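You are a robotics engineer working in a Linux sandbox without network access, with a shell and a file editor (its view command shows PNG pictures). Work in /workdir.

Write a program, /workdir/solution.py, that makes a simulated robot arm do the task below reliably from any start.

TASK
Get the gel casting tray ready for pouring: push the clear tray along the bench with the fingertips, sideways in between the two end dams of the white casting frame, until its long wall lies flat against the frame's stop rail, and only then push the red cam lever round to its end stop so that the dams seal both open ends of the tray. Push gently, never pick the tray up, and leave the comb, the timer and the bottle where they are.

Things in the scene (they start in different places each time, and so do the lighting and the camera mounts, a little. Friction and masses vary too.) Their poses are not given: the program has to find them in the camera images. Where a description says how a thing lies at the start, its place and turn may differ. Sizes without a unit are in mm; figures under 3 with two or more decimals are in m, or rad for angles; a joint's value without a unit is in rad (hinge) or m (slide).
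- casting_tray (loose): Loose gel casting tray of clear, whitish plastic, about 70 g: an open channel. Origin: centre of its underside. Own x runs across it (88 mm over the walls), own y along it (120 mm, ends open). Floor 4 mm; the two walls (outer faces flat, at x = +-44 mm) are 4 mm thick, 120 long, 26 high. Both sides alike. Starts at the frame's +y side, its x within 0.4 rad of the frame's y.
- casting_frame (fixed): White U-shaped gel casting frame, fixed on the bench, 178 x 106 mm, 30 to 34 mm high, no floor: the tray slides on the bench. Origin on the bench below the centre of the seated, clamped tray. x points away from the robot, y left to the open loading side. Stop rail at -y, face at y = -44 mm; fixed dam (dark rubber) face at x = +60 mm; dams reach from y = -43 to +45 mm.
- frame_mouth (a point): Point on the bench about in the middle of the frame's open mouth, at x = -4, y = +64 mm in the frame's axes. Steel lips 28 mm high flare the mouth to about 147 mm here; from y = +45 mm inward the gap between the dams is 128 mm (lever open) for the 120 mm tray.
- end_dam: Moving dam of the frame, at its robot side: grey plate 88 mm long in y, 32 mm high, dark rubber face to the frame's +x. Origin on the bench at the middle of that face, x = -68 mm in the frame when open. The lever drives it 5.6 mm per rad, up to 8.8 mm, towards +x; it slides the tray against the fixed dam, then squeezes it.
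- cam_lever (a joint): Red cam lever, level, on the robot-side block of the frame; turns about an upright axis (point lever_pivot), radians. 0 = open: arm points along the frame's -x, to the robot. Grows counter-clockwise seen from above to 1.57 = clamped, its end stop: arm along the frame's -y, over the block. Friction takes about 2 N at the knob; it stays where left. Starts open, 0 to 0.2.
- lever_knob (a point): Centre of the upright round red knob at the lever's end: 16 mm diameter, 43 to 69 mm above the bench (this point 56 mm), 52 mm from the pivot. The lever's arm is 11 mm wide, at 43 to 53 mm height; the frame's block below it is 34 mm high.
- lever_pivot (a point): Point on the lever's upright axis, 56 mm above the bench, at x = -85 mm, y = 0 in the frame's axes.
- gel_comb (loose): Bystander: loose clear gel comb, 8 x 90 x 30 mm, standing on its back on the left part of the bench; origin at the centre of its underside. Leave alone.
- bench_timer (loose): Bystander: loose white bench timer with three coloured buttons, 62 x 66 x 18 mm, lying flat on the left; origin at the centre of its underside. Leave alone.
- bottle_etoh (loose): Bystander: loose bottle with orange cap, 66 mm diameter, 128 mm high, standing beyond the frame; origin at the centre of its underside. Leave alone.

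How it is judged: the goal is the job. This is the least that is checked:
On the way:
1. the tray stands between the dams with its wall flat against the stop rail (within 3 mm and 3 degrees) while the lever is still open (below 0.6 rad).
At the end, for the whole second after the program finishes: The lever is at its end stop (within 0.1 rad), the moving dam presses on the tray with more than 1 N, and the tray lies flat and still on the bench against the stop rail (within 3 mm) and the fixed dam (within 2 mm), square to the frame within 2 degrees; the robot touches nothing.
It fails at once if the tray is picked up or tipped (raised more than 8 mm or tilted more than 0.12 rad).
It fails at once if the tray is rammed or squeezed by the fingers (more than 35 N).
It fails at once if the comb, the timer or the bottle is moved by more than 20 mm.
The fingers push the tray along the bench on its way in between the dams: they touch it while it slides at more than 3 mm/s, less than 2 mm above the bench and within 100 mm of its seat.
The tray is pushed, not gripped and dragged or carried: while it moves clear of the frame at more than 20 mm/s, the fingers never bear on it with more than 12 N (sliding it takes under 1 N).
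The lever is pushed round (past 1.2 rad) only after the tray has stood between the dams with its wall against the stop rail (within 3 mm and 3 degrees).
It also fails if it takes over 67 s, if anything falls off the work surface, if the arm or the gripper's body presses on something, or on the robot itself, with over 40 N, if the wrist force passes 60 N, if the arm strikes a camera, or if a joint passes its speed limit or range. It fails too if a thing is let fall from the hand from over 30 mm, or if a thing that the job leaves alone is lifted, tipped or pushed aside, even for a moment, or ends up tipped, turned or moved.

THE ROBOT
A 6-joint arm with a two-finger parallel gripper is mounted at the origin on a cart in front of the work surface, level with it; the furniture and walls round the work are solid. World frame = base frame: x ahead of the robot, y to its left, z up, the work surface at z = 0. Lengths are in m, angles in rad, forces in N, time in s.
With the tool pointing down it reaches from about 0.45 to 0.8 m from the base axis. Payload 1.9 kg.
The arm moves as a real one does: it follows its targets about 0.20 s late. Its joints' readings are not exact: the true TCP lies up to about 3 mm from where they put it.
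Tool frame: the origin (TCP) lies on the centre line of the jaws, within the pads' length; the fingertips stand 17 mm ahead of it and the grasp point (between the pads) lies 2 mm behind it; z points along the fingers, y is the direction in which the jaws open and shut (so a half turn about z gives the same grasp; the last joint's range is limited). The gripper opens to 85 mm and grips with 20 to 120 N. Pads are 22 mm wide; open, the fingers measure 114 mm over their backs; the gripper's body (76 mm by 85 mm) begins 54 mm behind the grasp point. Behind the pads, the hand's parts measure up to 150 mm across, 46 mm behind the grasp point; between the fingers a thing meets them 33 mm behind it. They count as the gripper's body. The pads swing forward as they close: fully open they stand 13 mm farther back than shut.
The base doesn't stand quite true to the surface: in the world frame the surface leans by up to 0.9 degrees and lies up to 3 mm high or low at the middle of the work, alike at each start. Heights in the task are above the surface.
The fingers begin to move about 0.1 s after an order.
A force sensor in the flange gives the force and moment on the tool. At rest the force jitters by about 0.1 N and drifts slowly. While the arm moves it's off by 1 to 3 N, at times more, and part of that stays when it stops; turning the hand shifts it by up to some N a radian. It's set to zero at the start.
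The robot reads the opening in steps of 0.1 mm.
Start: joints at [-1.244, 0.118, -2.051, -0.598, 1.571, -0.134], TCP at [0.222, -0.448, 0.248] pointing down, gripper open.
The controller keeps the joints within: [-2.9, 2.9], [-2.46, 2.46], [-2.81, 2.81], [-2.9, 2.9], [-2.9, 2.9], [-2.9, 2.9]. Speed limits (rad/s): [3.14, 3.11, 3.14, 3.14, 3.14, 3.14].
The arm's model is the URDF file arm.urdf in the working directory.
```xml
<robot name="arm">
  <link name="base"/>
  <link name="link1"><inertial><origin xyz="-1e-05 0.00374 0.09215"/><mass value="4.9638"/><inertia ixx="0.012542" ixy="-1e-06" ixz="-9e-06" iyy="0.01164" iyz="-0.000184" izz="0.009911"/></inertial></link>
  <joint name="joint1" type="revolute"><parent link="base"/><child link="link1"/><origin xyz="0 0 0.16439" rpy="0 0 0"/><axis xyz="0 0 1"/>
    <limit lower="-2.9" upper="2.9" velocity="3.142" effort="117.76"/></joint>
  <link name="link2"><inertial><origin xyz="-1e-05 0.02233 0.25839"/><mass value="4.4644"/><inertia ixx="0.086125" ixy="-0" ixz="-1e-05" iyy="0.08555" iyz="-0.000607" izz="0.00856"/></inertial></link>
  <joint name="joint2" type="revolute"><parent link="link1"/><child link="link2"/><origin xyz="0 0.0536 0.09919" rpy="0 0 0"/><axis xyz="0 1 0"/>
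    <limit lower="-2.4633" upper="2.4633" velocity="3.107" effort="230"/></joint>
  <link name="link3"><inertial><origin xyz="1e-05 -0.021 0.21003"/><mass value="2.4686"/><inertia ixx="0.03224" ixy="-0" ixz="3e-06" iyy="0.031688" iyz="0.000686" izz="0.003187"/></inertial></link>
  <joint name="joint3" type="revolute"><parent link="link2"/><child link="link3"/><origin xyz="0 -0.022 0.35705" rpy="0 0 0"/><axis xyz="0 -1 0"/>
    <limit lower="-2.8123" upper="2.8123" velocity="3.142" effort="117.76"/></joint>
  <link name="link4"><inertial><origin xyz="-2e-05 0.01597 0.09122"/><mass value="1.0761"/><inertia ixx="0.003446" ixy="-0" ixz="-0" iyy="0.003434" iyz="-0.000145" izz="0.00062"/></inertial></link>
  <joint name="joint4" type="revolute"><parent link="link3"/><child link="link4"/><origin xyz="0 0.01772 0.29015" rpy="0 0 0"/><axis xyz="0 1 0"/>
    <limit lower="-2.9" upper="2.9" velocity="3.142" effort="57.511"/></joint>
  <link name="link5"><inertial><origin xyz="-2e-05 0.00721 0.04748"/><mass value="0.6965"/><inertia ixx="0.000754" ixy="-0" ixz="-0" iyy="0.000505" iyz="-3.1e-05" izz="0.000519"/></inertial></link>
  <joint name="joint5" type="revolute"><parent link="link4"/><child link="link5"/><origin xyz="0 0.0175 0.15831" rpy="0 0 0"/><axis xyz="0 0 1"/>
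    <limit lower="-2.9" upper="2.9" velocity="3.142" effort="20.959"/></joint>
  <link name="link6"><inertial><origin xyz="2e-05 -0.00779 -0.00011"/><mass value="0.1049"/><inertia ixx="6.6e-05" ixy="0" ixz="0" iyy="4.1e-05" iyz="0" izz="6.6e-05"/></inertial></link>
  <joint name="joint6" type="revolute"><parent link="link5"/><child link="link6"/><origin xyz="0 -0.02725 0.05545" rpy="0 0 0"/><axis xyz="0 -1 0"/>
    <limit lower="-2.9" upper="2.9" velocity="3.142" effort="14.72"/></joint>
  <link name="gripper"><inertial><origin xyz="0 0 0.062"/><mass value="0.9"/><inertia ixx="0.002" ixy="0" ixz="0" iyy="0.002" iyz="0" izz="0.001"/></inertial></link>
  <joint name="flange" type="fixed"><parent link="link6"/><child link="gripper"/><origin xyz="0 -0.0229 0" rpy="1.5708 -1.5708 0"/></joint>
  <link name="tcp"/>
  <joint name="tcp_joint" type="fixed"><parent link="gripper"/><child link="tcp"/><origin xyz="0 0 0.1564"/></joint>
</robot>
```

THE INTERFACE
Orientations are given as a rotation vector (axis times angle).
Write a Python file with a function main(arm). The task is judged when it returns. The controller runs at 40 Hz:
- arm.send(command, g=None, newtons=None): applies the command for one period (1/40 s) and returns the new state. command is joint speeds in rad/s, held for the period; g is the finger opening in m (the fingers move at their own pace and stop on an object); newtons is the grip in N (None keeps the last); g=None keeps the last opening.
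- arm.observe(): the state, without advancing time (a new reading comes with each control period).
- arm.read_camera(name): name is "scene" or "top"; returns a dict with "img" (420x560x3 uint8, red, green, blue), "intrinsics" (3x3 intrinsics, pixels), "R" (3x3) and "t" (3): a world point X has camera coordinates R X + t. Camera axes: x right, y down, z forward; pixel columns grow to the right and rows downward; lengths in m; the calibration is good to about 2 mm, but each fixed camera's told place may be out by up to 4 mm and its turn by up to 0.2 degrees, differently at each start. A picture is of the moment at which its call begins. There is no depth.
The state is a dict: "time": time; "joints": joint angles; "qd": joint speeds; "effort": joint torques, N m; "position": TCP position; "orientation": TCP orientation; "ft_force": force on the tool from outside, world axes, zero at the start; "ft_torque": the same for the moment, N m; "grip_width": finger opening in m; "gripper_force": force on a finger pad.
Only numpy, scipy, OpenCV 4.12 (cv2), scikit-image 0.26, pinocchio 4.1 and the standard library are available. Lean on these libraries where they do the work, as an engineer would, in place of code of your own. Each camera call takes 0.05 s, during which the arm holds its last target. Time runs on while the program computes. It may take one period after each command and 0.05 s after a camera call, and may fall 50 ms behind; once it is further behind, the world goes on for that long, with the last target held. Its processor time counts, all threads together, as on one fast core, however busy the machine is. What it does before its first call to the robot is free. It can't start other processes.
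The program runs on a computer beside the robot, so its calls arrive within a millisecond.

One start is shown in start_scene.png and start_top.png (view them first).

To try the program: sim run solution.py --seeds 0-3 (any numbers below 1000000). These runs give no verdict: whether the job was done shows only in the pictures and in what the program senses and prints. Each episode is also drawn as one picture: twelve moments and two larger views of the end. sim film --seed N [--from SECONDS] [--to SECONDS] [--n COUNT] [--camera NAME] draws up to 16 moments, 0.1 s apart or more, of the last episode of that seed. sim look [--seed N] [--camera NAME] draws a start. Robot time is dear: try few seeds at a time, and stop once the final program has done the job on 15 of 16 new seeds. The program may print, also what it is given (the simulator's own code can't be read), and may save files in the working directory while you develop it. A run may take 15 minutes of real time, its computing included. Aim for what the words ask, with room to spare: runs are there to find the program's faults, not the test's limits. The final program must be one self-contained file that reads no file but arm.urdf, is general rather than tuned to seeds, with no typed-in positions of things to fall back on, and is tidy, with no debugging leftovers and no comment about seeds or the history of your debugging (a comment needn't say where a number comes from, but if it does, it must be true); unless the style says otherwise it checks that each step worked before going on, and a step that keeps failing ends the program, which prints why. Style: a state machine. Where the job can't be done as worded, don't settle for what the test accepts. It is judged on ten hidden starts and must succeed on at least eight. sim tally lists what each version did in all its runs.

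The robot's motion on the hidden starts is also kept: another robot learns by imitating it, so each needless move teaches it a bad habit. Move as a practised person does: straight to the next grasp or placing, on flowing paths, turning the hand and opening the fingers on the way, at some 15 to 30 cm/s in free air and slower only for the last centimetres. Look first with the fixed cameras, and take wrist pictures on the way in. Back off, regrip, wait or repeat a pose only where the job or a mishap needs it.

View /workdir/start_scene.png

View /workdir/start_top.png

```bash
cd /workdir; ls -la; sim --help; cat arm.urdf | head -50; nproc; python3 -V
```

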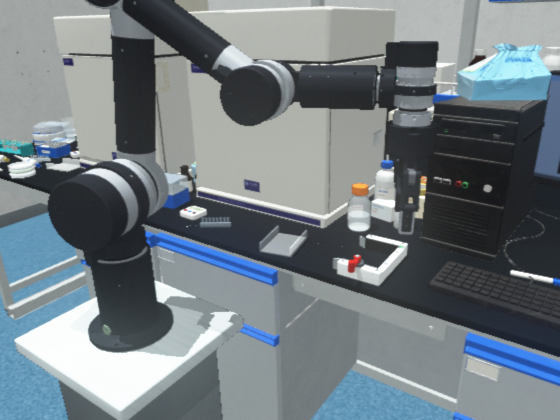

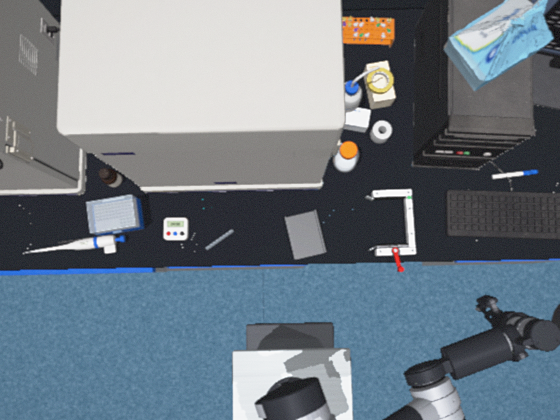

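```text
total 708
drwxr-xr-x  3 agent agent   4096 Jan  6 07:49 .
drwxr-xr-x 23 root  root    4096 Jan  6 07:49 ..
-rw-r--r--  1 agent agent   3038 Jan  1  1970 arm.urdf
drwxr-xr-x  2 agent agent   4096 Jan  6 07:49 pics
-rw-r--r--  1 agent agent 324246 Jan  1  1970 start_scene.png
-rw-r--r--  1 agent agent 379231 Jan  1  1970 start_top.png
usage: sim [-h] {run,look,film,tally} ...

positional arguments:
  {run,look,film,tally}

options:
  -h, --help            show this help message and exit
<robot name="arm">
  <link name="base"/>
  <link name="link1"><inertial><origin xyz="-1e-05 0.00374 0.09215"/><mass value="4.9638"/><inertia ixx="0.012542" ixy="-1e-06" ixz="-9e-06" iyy="0.01164" iyz="-0.000184" izz="0.009911"/></inertial></link>
  <joint name="joint1" type="revolute"><parent link="base"/><child link="link1"/><origin xyz="0 0 0.16439" rpy="0 0 0"/><axis xyz="0 0 1"/>
    <limit lower="-2.9" upper="2.9" velocity="3.142" effort="117.76"/></joint>
  <link name="link2"><inertial><origin xyz="-1e-05 0.02233 0.25839"/><mass value="4.4644"/><inertia ixx="0.086125" ixy="-0" ixz="-1e-05" iyy="0.08555" iyz="-0.000607" izz="0.00856"/></inertial></link>
  <joint name="joint2" type="revolute"><parent link="link1"/><child link="link2"/><origin xyz="0 0.0536 0.09919" rpy="0 0 0"/><axis xyz="0 1 0"/>
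    <limit lower="-2.4633" upper="2.4633" velocity="3.107" effort="230"/></joint>
  <link name="link3"><inertial><origin xyz="1e-05 -0.021 0.21003"/><mass value="2.4686"/><inertia ixx="0.03224" ixy="-0" ixz="3e-06" iyy="0.031688" iyz="0.000686" izz="0.003187"/></inertial></link>
  <joint name="joint3" type="revolute"><parent link="link2"/><child link="link3"/><origin xyz="0 -0.022 0.35705" rpy="0 0 0"/><axis xyz="0 -1 0"/>
    <limit lower="-2.8123" upper="2.8123" velocity="3.142" effort="117.76"/></joint>
  <link name="link4"><inertial><origin xyz="-2e-05 0.01597 0.09122"/><mass value="1.0761"/><inertia ixx="0.003446" ixy="-0" ixz="-0" iyy="0.003434" iyz="-0.000145" izz="0.00062"/></inertial></link>
  <joint name="joint4" type="revolute"><parent link="link3"/><child link="link4"/><origin xyz="0 0.01772 0.29015" rpy="0 0 0"/><axis xyz="0 1 0"/>
    <limit lower="-2.9" upper="2.9" velocity="3.142" effort="57.511"/></joint>
  <link name="link5"><inertial><origin xyz="-2e-05 0.00721 0.04748"/><mass value="0.6965"/><inertia ixx="0.000754" ixy="-0" ixz="-0" iyy="0.000505" iyz="-3.1e-05" izz="0.000519"/></inertial></link>
  <joint name="joint5" type="revolute"><parent link="link4"/><child link="link5"/><origin xyz="0 0.0175 0.15831" rpy="0 0 0"/><axis xyz="0 0 1"/>
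    <limit lower="-2.9" upper="2.9" velocity="3.142" effort="20.959"/></joint>
  <link name="link6"><inertial><origin xyz="2e-05 -0.00779 -0.00011"/><mass value="0.1049"/><inertia ixx="6.6e-05" ixy="0" ixz="0" iyy="4.1e-05" iyz="0" izz="6.6e-05"/></inertial></link>
  <joint name="joint6" type="revolute"><parent link="link5"/><child link="link6"/><origin xyz="0 -0.02725 0.05545" rpy="0 0 0"/><axis xyz="0 -1 0"/>
    <limit lower="-2.9" upper="2.9" velocity="3.142" effort="14.72"/></joint>
  <link name="gripper"><inertial><origin xyz="0 0 0.062"/><mass value="0.9"/><inertia ixx="0.002" ixy="0" ixz="0" iyy="0.002" iyz="0" izz="0.001"/></inertial></link>
  <joint name="flange" type="fixed"><parent link="link6"/><child link="gripper"/><origin xyz="0 -0.0229 0" rpy="1.5708 -1.5708 0"/></joint>
  <link name="tcp"/>
  <joint name="tcp_joint" type="fixed"><parent link="gripper"/><child link="tcp"/><origin xyz="0 0 0.1564"/></joint>
</robot>4
Python 3.13.15
```

```bash
cd /workdir; for c in run look film tally; do sim $c --help; done; ls pics
cat > grab.py <<'E'
import numpy as np, pickle, os, time
def main(arm):
    d={}
    for n in ("top","scene"):
        d[n]=[arm.read_camera(n) for _ in range(3)]
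    d['s']=arm.observe()
    os.makedirs('data',exist_ok=True)
    k=len(os.listdir('data'))
    pickle.dump(d,open(f'data/{time.time_ns()}.pkl','wb'))
    print(d['s'])
    for n in ("top","scene"):
        c=d[n][0]; print(n,c['intrinsics'],c['R'],c['t'],-c['R'].T@c['t'])
E
sim run grab.py --seeds 0-1
```

```text
usage: sim run [-h] [--seeds SEEDS] [--film] program

positional arguments:
  program

options:
  -h, --help     show this help message and exit
  --seeds SEEDS
  --film
usage: sim look [-h] [--seed SEED] [--camera CAMERA]

options:
  -h, --help       show this help message and exit
  --seed SEED
  --camera CAMERA
usage: sim film [-h] [--seed SEED] [--from START] [--to STOP] [--n N]
                [--camera CAMERA]

options:
  -h, --help       show this help message and exit
  --seed SEED
  --from START
  --to STOP
  --n N
  --camera CAMERA
usage: sim tally [-h] [program]

positional arguments:
  program

options:
  -h, --help  show this help message and exit
seed 0: ran (1.6 s)
  peaks (forces smoothed over 0.04 s; joint_speed as a share of its limit): {'wrist_N': 0.02, 'joint_speed': 0.0}
  printed:
    {'time': 0.3, 'joints': array([-1.2439891 ,  0.11820357, -2.05138719, -0.59754732,  1.5707916 ,
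           -0.13400586]), 'qd': array([-0.00057036,  0.00161353,  0.00117811, -0.00218939, -0.00021264,
            0.00121674]), 'effort': array([-2.26855645e-01, -1.85590486e+01,  1.94069937e+01, -4.40148935e+00,
           -1.61543700e-02,  8.11371848e-04]), 'position': array([ 0.22227672, -0.44761281,  0.24777992]), 'orientation': array([-2.66938377e+00,  1.65500276e+00,  1.51643197e-03]), 'ft_force': array([-0.08466408,  0.02919931, -0.090398  ]), 'ft_torque': array([ 0.01022359, -0.00121864, -0.00037739]), 'gripper_force': 0.0, 'grip_width': 0.085386}
    top [[540.43069523   0.         283.69770053]
     [  0.         540.43069523 207.48256367]
     [  0.           0.           1.        ]] [[ 0.00405439 -0.99997365 -0.00602232]
     [-0.98600168 -0.00299375 -0.1667085 ]
     [ 0.16668607  0.00661391 -0.98598783]] [0.02221252 0.54519206 1.41787161] [0.30113078 0.01446642 1.48902608]
    scene [[465.35683068   0.         286.16618266]
     [  0.         465.35683068 211.61713483]
     [  0.           0.           1.        ]] [[ 0.56215283 -0.82644663 -0.03114734]
     [-0.30475746 -0.17199213 -0.9367719 ]
     [ 0.76883488  0.53610136 -0.34855164]] [-0.29480849  0.21731723  0.9203552 ] [-0.47564471 -0.69967031  0.51518549]
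seed 1: ran (1.6 s)
  peaks (forces smoothed over 0.04 s; joint_speed as a share of its limit): {'wrist_N': 0.02, 'joint_speed': 0.0}
  printed:
    {'time': 0.3, 'joints': array([-1.24400003,  0.11816306, -2.05138201, -0.59756594,  1.57078165,
           -0.13400163]), 'qd': array([ 1.31630140e-03, -1.97301603e-04, -4.97754188e-04,  6.27097672e-04,
            4.91693080e-04,  5.70564884e-05]), 'effort': array([-2.25431895e-01, -1.85531476e+01,  1.93989802e+01, -4.39544737e+00,
           -2.00741700e-02,  5.15800681e-03]), 'position': array([ 0.22227194, -0.44762197,  0.2478063 ]), 'orientation': array([-2.66941255e+00,  1.65504859e+00,  1.44842922e-03]), 'ft_force': array([-0.10064154, -0.08704902, -0.02904181]), 'ft_torque': array([ 0.00475974, -0.00146451,  0.00101986]), 'gripper_force': 0.0, 'grip_width': 0.085386}
    top [[540.43069523   0.         283.69770053]
     [  0.         540.43069523 207.48256367]
     [  0.           0.           1.        ]] [[-0.0192219  -0.99980739 -0.00396311]
     [-0.98934055  0.01959264 -0.14429622]
     [ 0.14434607  0.00114722 -0.9895266 ]] [0.01476591 0.51454383 1.42669222] [0.30340549 0.00304507 1.48605515]
    scene [[465.35683068   0.         286.16618266]
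     [  0.         465.35683068 211.61713483]
     [  0.           0.           1.        ]] [[ 0.5683526  -0.82276711 -0.00544036]
     [-0.28960475 -0.19385597 -0.93730942]
     [ 0.77013272  0.5342978  -0.34845581]] [-0.29656519  0.22192468  0.9001085 ] [-0.46037896 -0.68190866  0.52004671]
2 run
```

```bash
cd /workdir; sed -i '/print/d;/for n in ("top","scene"):$/{x;s/^/x/;/xx/{x;d};x}' grab.py; cat grab.py; sim run grab.py --seeds 2-15 | grep -c ran; ls data pics
cat > viz.py <<'E'
import pickle,glob,cv2,numpy as np
D=[pickle.load(open(f,'rb')) for f in sorted(glob.glob('data/*.pkl'))]
def ortho(c,z=0,x0=.40,x1=.80,y0=-.45,y1=.2,res=.001):
    xs=np.arange(x1,x0,-res); ys=np.arange(y1,y0,-res)
    Y,X=np.meshgrid(ys,xs)
    P=np.stack([X,Y,np.full_like(X,z)],-1)@c['R'].T+c['t']
    p=P@c['intrinsics'].T
    return cv2.remap(c['img'],(p[...,0]/p[...,2]).astype('f'),(p[...,1]/p[...,2]).astype('f'),cv2.INTER_CUBIC)
if __name__=='__main__':
    ims=[ortho(d['top'][0],res=.00135) for d in D]
    cv2.imwrite('a.png',np.vstack([np.hstack(ims[i:i+4]) for i in range(0,16,4)])[...,::-1])
    ims=[cv2.resize(d['scene'][0]['img'][170:310,220:450],None,fx=2.1,fy=2.1,interpolation=cv2.INTER_CUBIC) for d in D]
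    cv2.imwrite('b.png',np.vstack([np.hstack(ims[i:i+4]) for i in range(0,16,4)])[...,::-1])
E
python3 viz.py
```

```text
import numpy as np, pickle, os, time
def main(arm):
    d={}
    for n in ("top","scene"):
        d[n]=[arm.read_camera(n) for _ in range(3)]
    d['s']=arm.observe()
    os.makedirs('data',exist_ok=True)
    k=len(os.listdir('data'))
    pickle.dump(d,open(f'data/{time.time_ns()}.pkl','wb'))
14
data:
1799221950924992077.pkl
1799221950937722907.pkl
1799221969962460173.pkl
1799221970282950583.pkl
1799221971106763904.pkl
1799221971380196768.pkl
1799221976381102720.pkl
1799221977347559342.pkl
1799221977952859786.pkl
1799221978100952837.pkl
1799221981706398473.pkl
1799221983456101388.pkl
1799221984519964345.pkl
1799221985367770214.pkl
1799221986566346333.pkl
1799221990270675842.pkl

pics:
```

View /workdir/a.png

View /workdir/b.png

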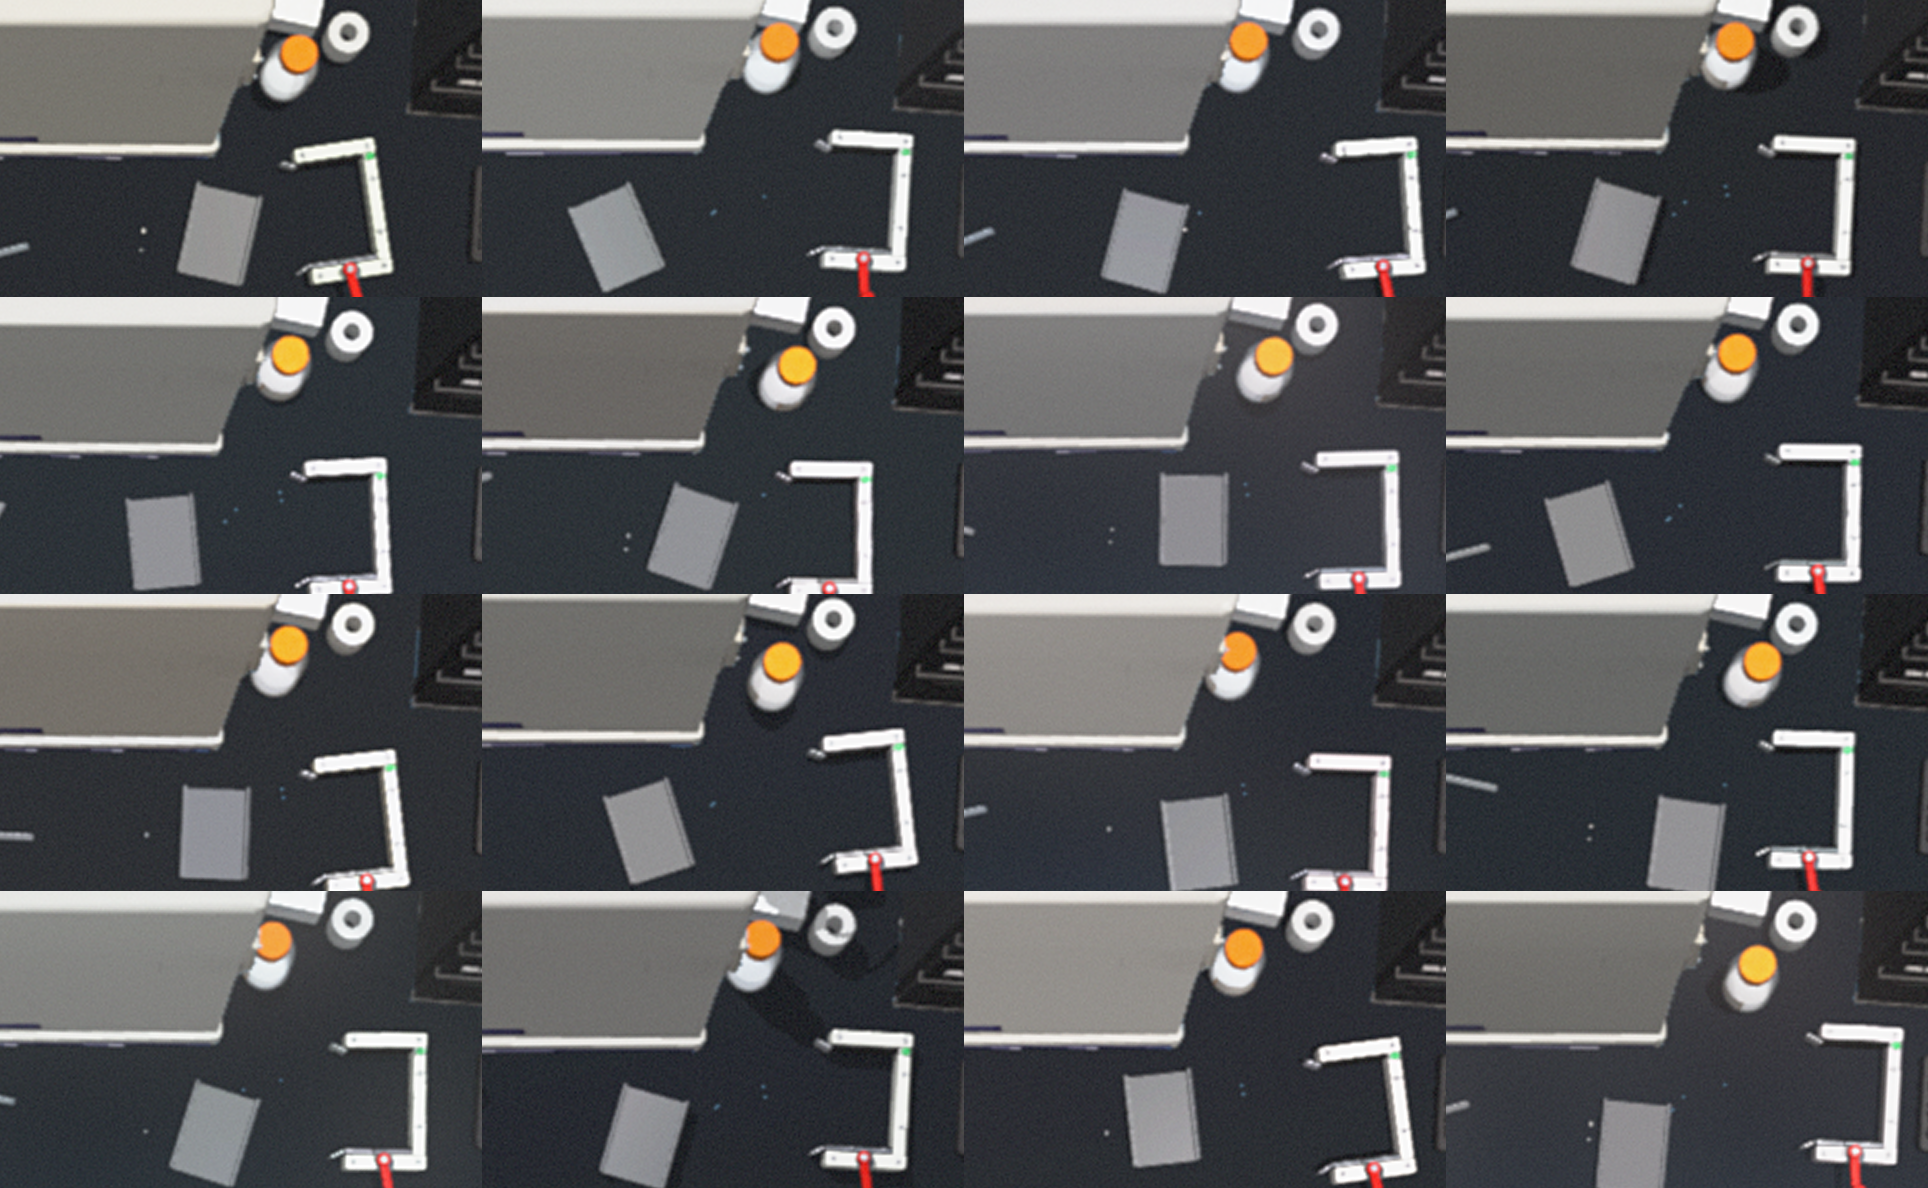

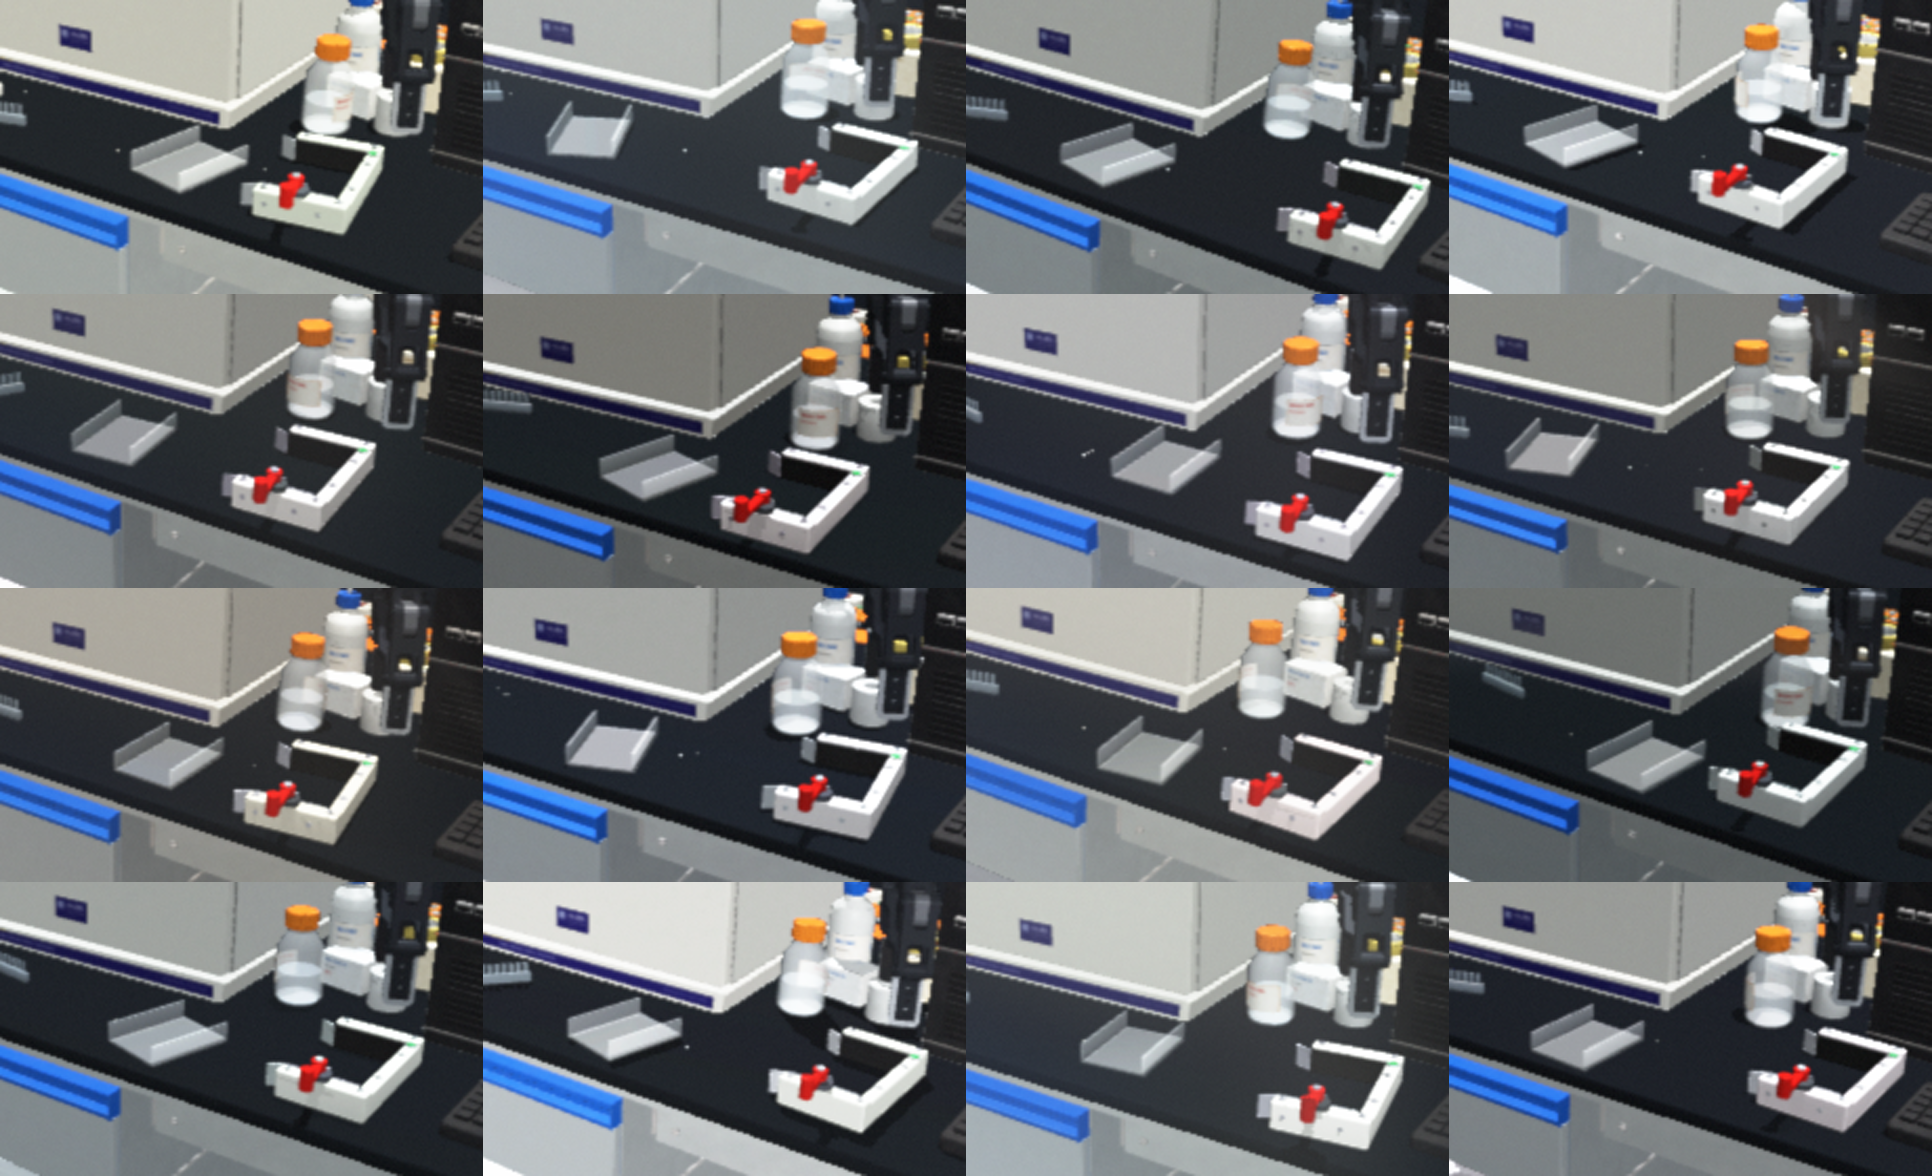

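```bash
cd /workdir; cat > v2.py <<'E'
from viz import *
def avg(cs):
    c=dict(cs[0]); c['img']=np.mean([x['img'] for x in cs],0).astype(np.uint8); return c
ims=[]
for i in (1,6):
    c=avg(D[i]['top'])
    im=ortho(c,z=.032,x0=.36,x1=.66,y0=-.42,y1=.02,res=.0005)
    for x in np.arange(.36,.66,.02): cv2.line(im,(0,int((.66-x)/.0005)),(12,int((.66-x)/.0005)),(255,255,0))
    c=avg(D[i]['scene'])
    s=cv2.resize(c['img'][200:300,260:430],(1020,600),interpolation=cv2.INTER_CUBIC)
    ims.append(np.hstack([im[:600],s]))
cv2.imwrite('a.png',np.vstack(ims)[...,::-1])
a=D[0]['top']; print(np.std(a[0]['img'].astype(float)-a[1]['img'])/1.414)
E
python3 v2.py; sim look --seed 1 --camera foo; sim look --seed 1
```

View /workdir/a.png

```text
2.245305984451193
picture: /workdir/pics/look_2.png
refused: cameras: scene, top
```

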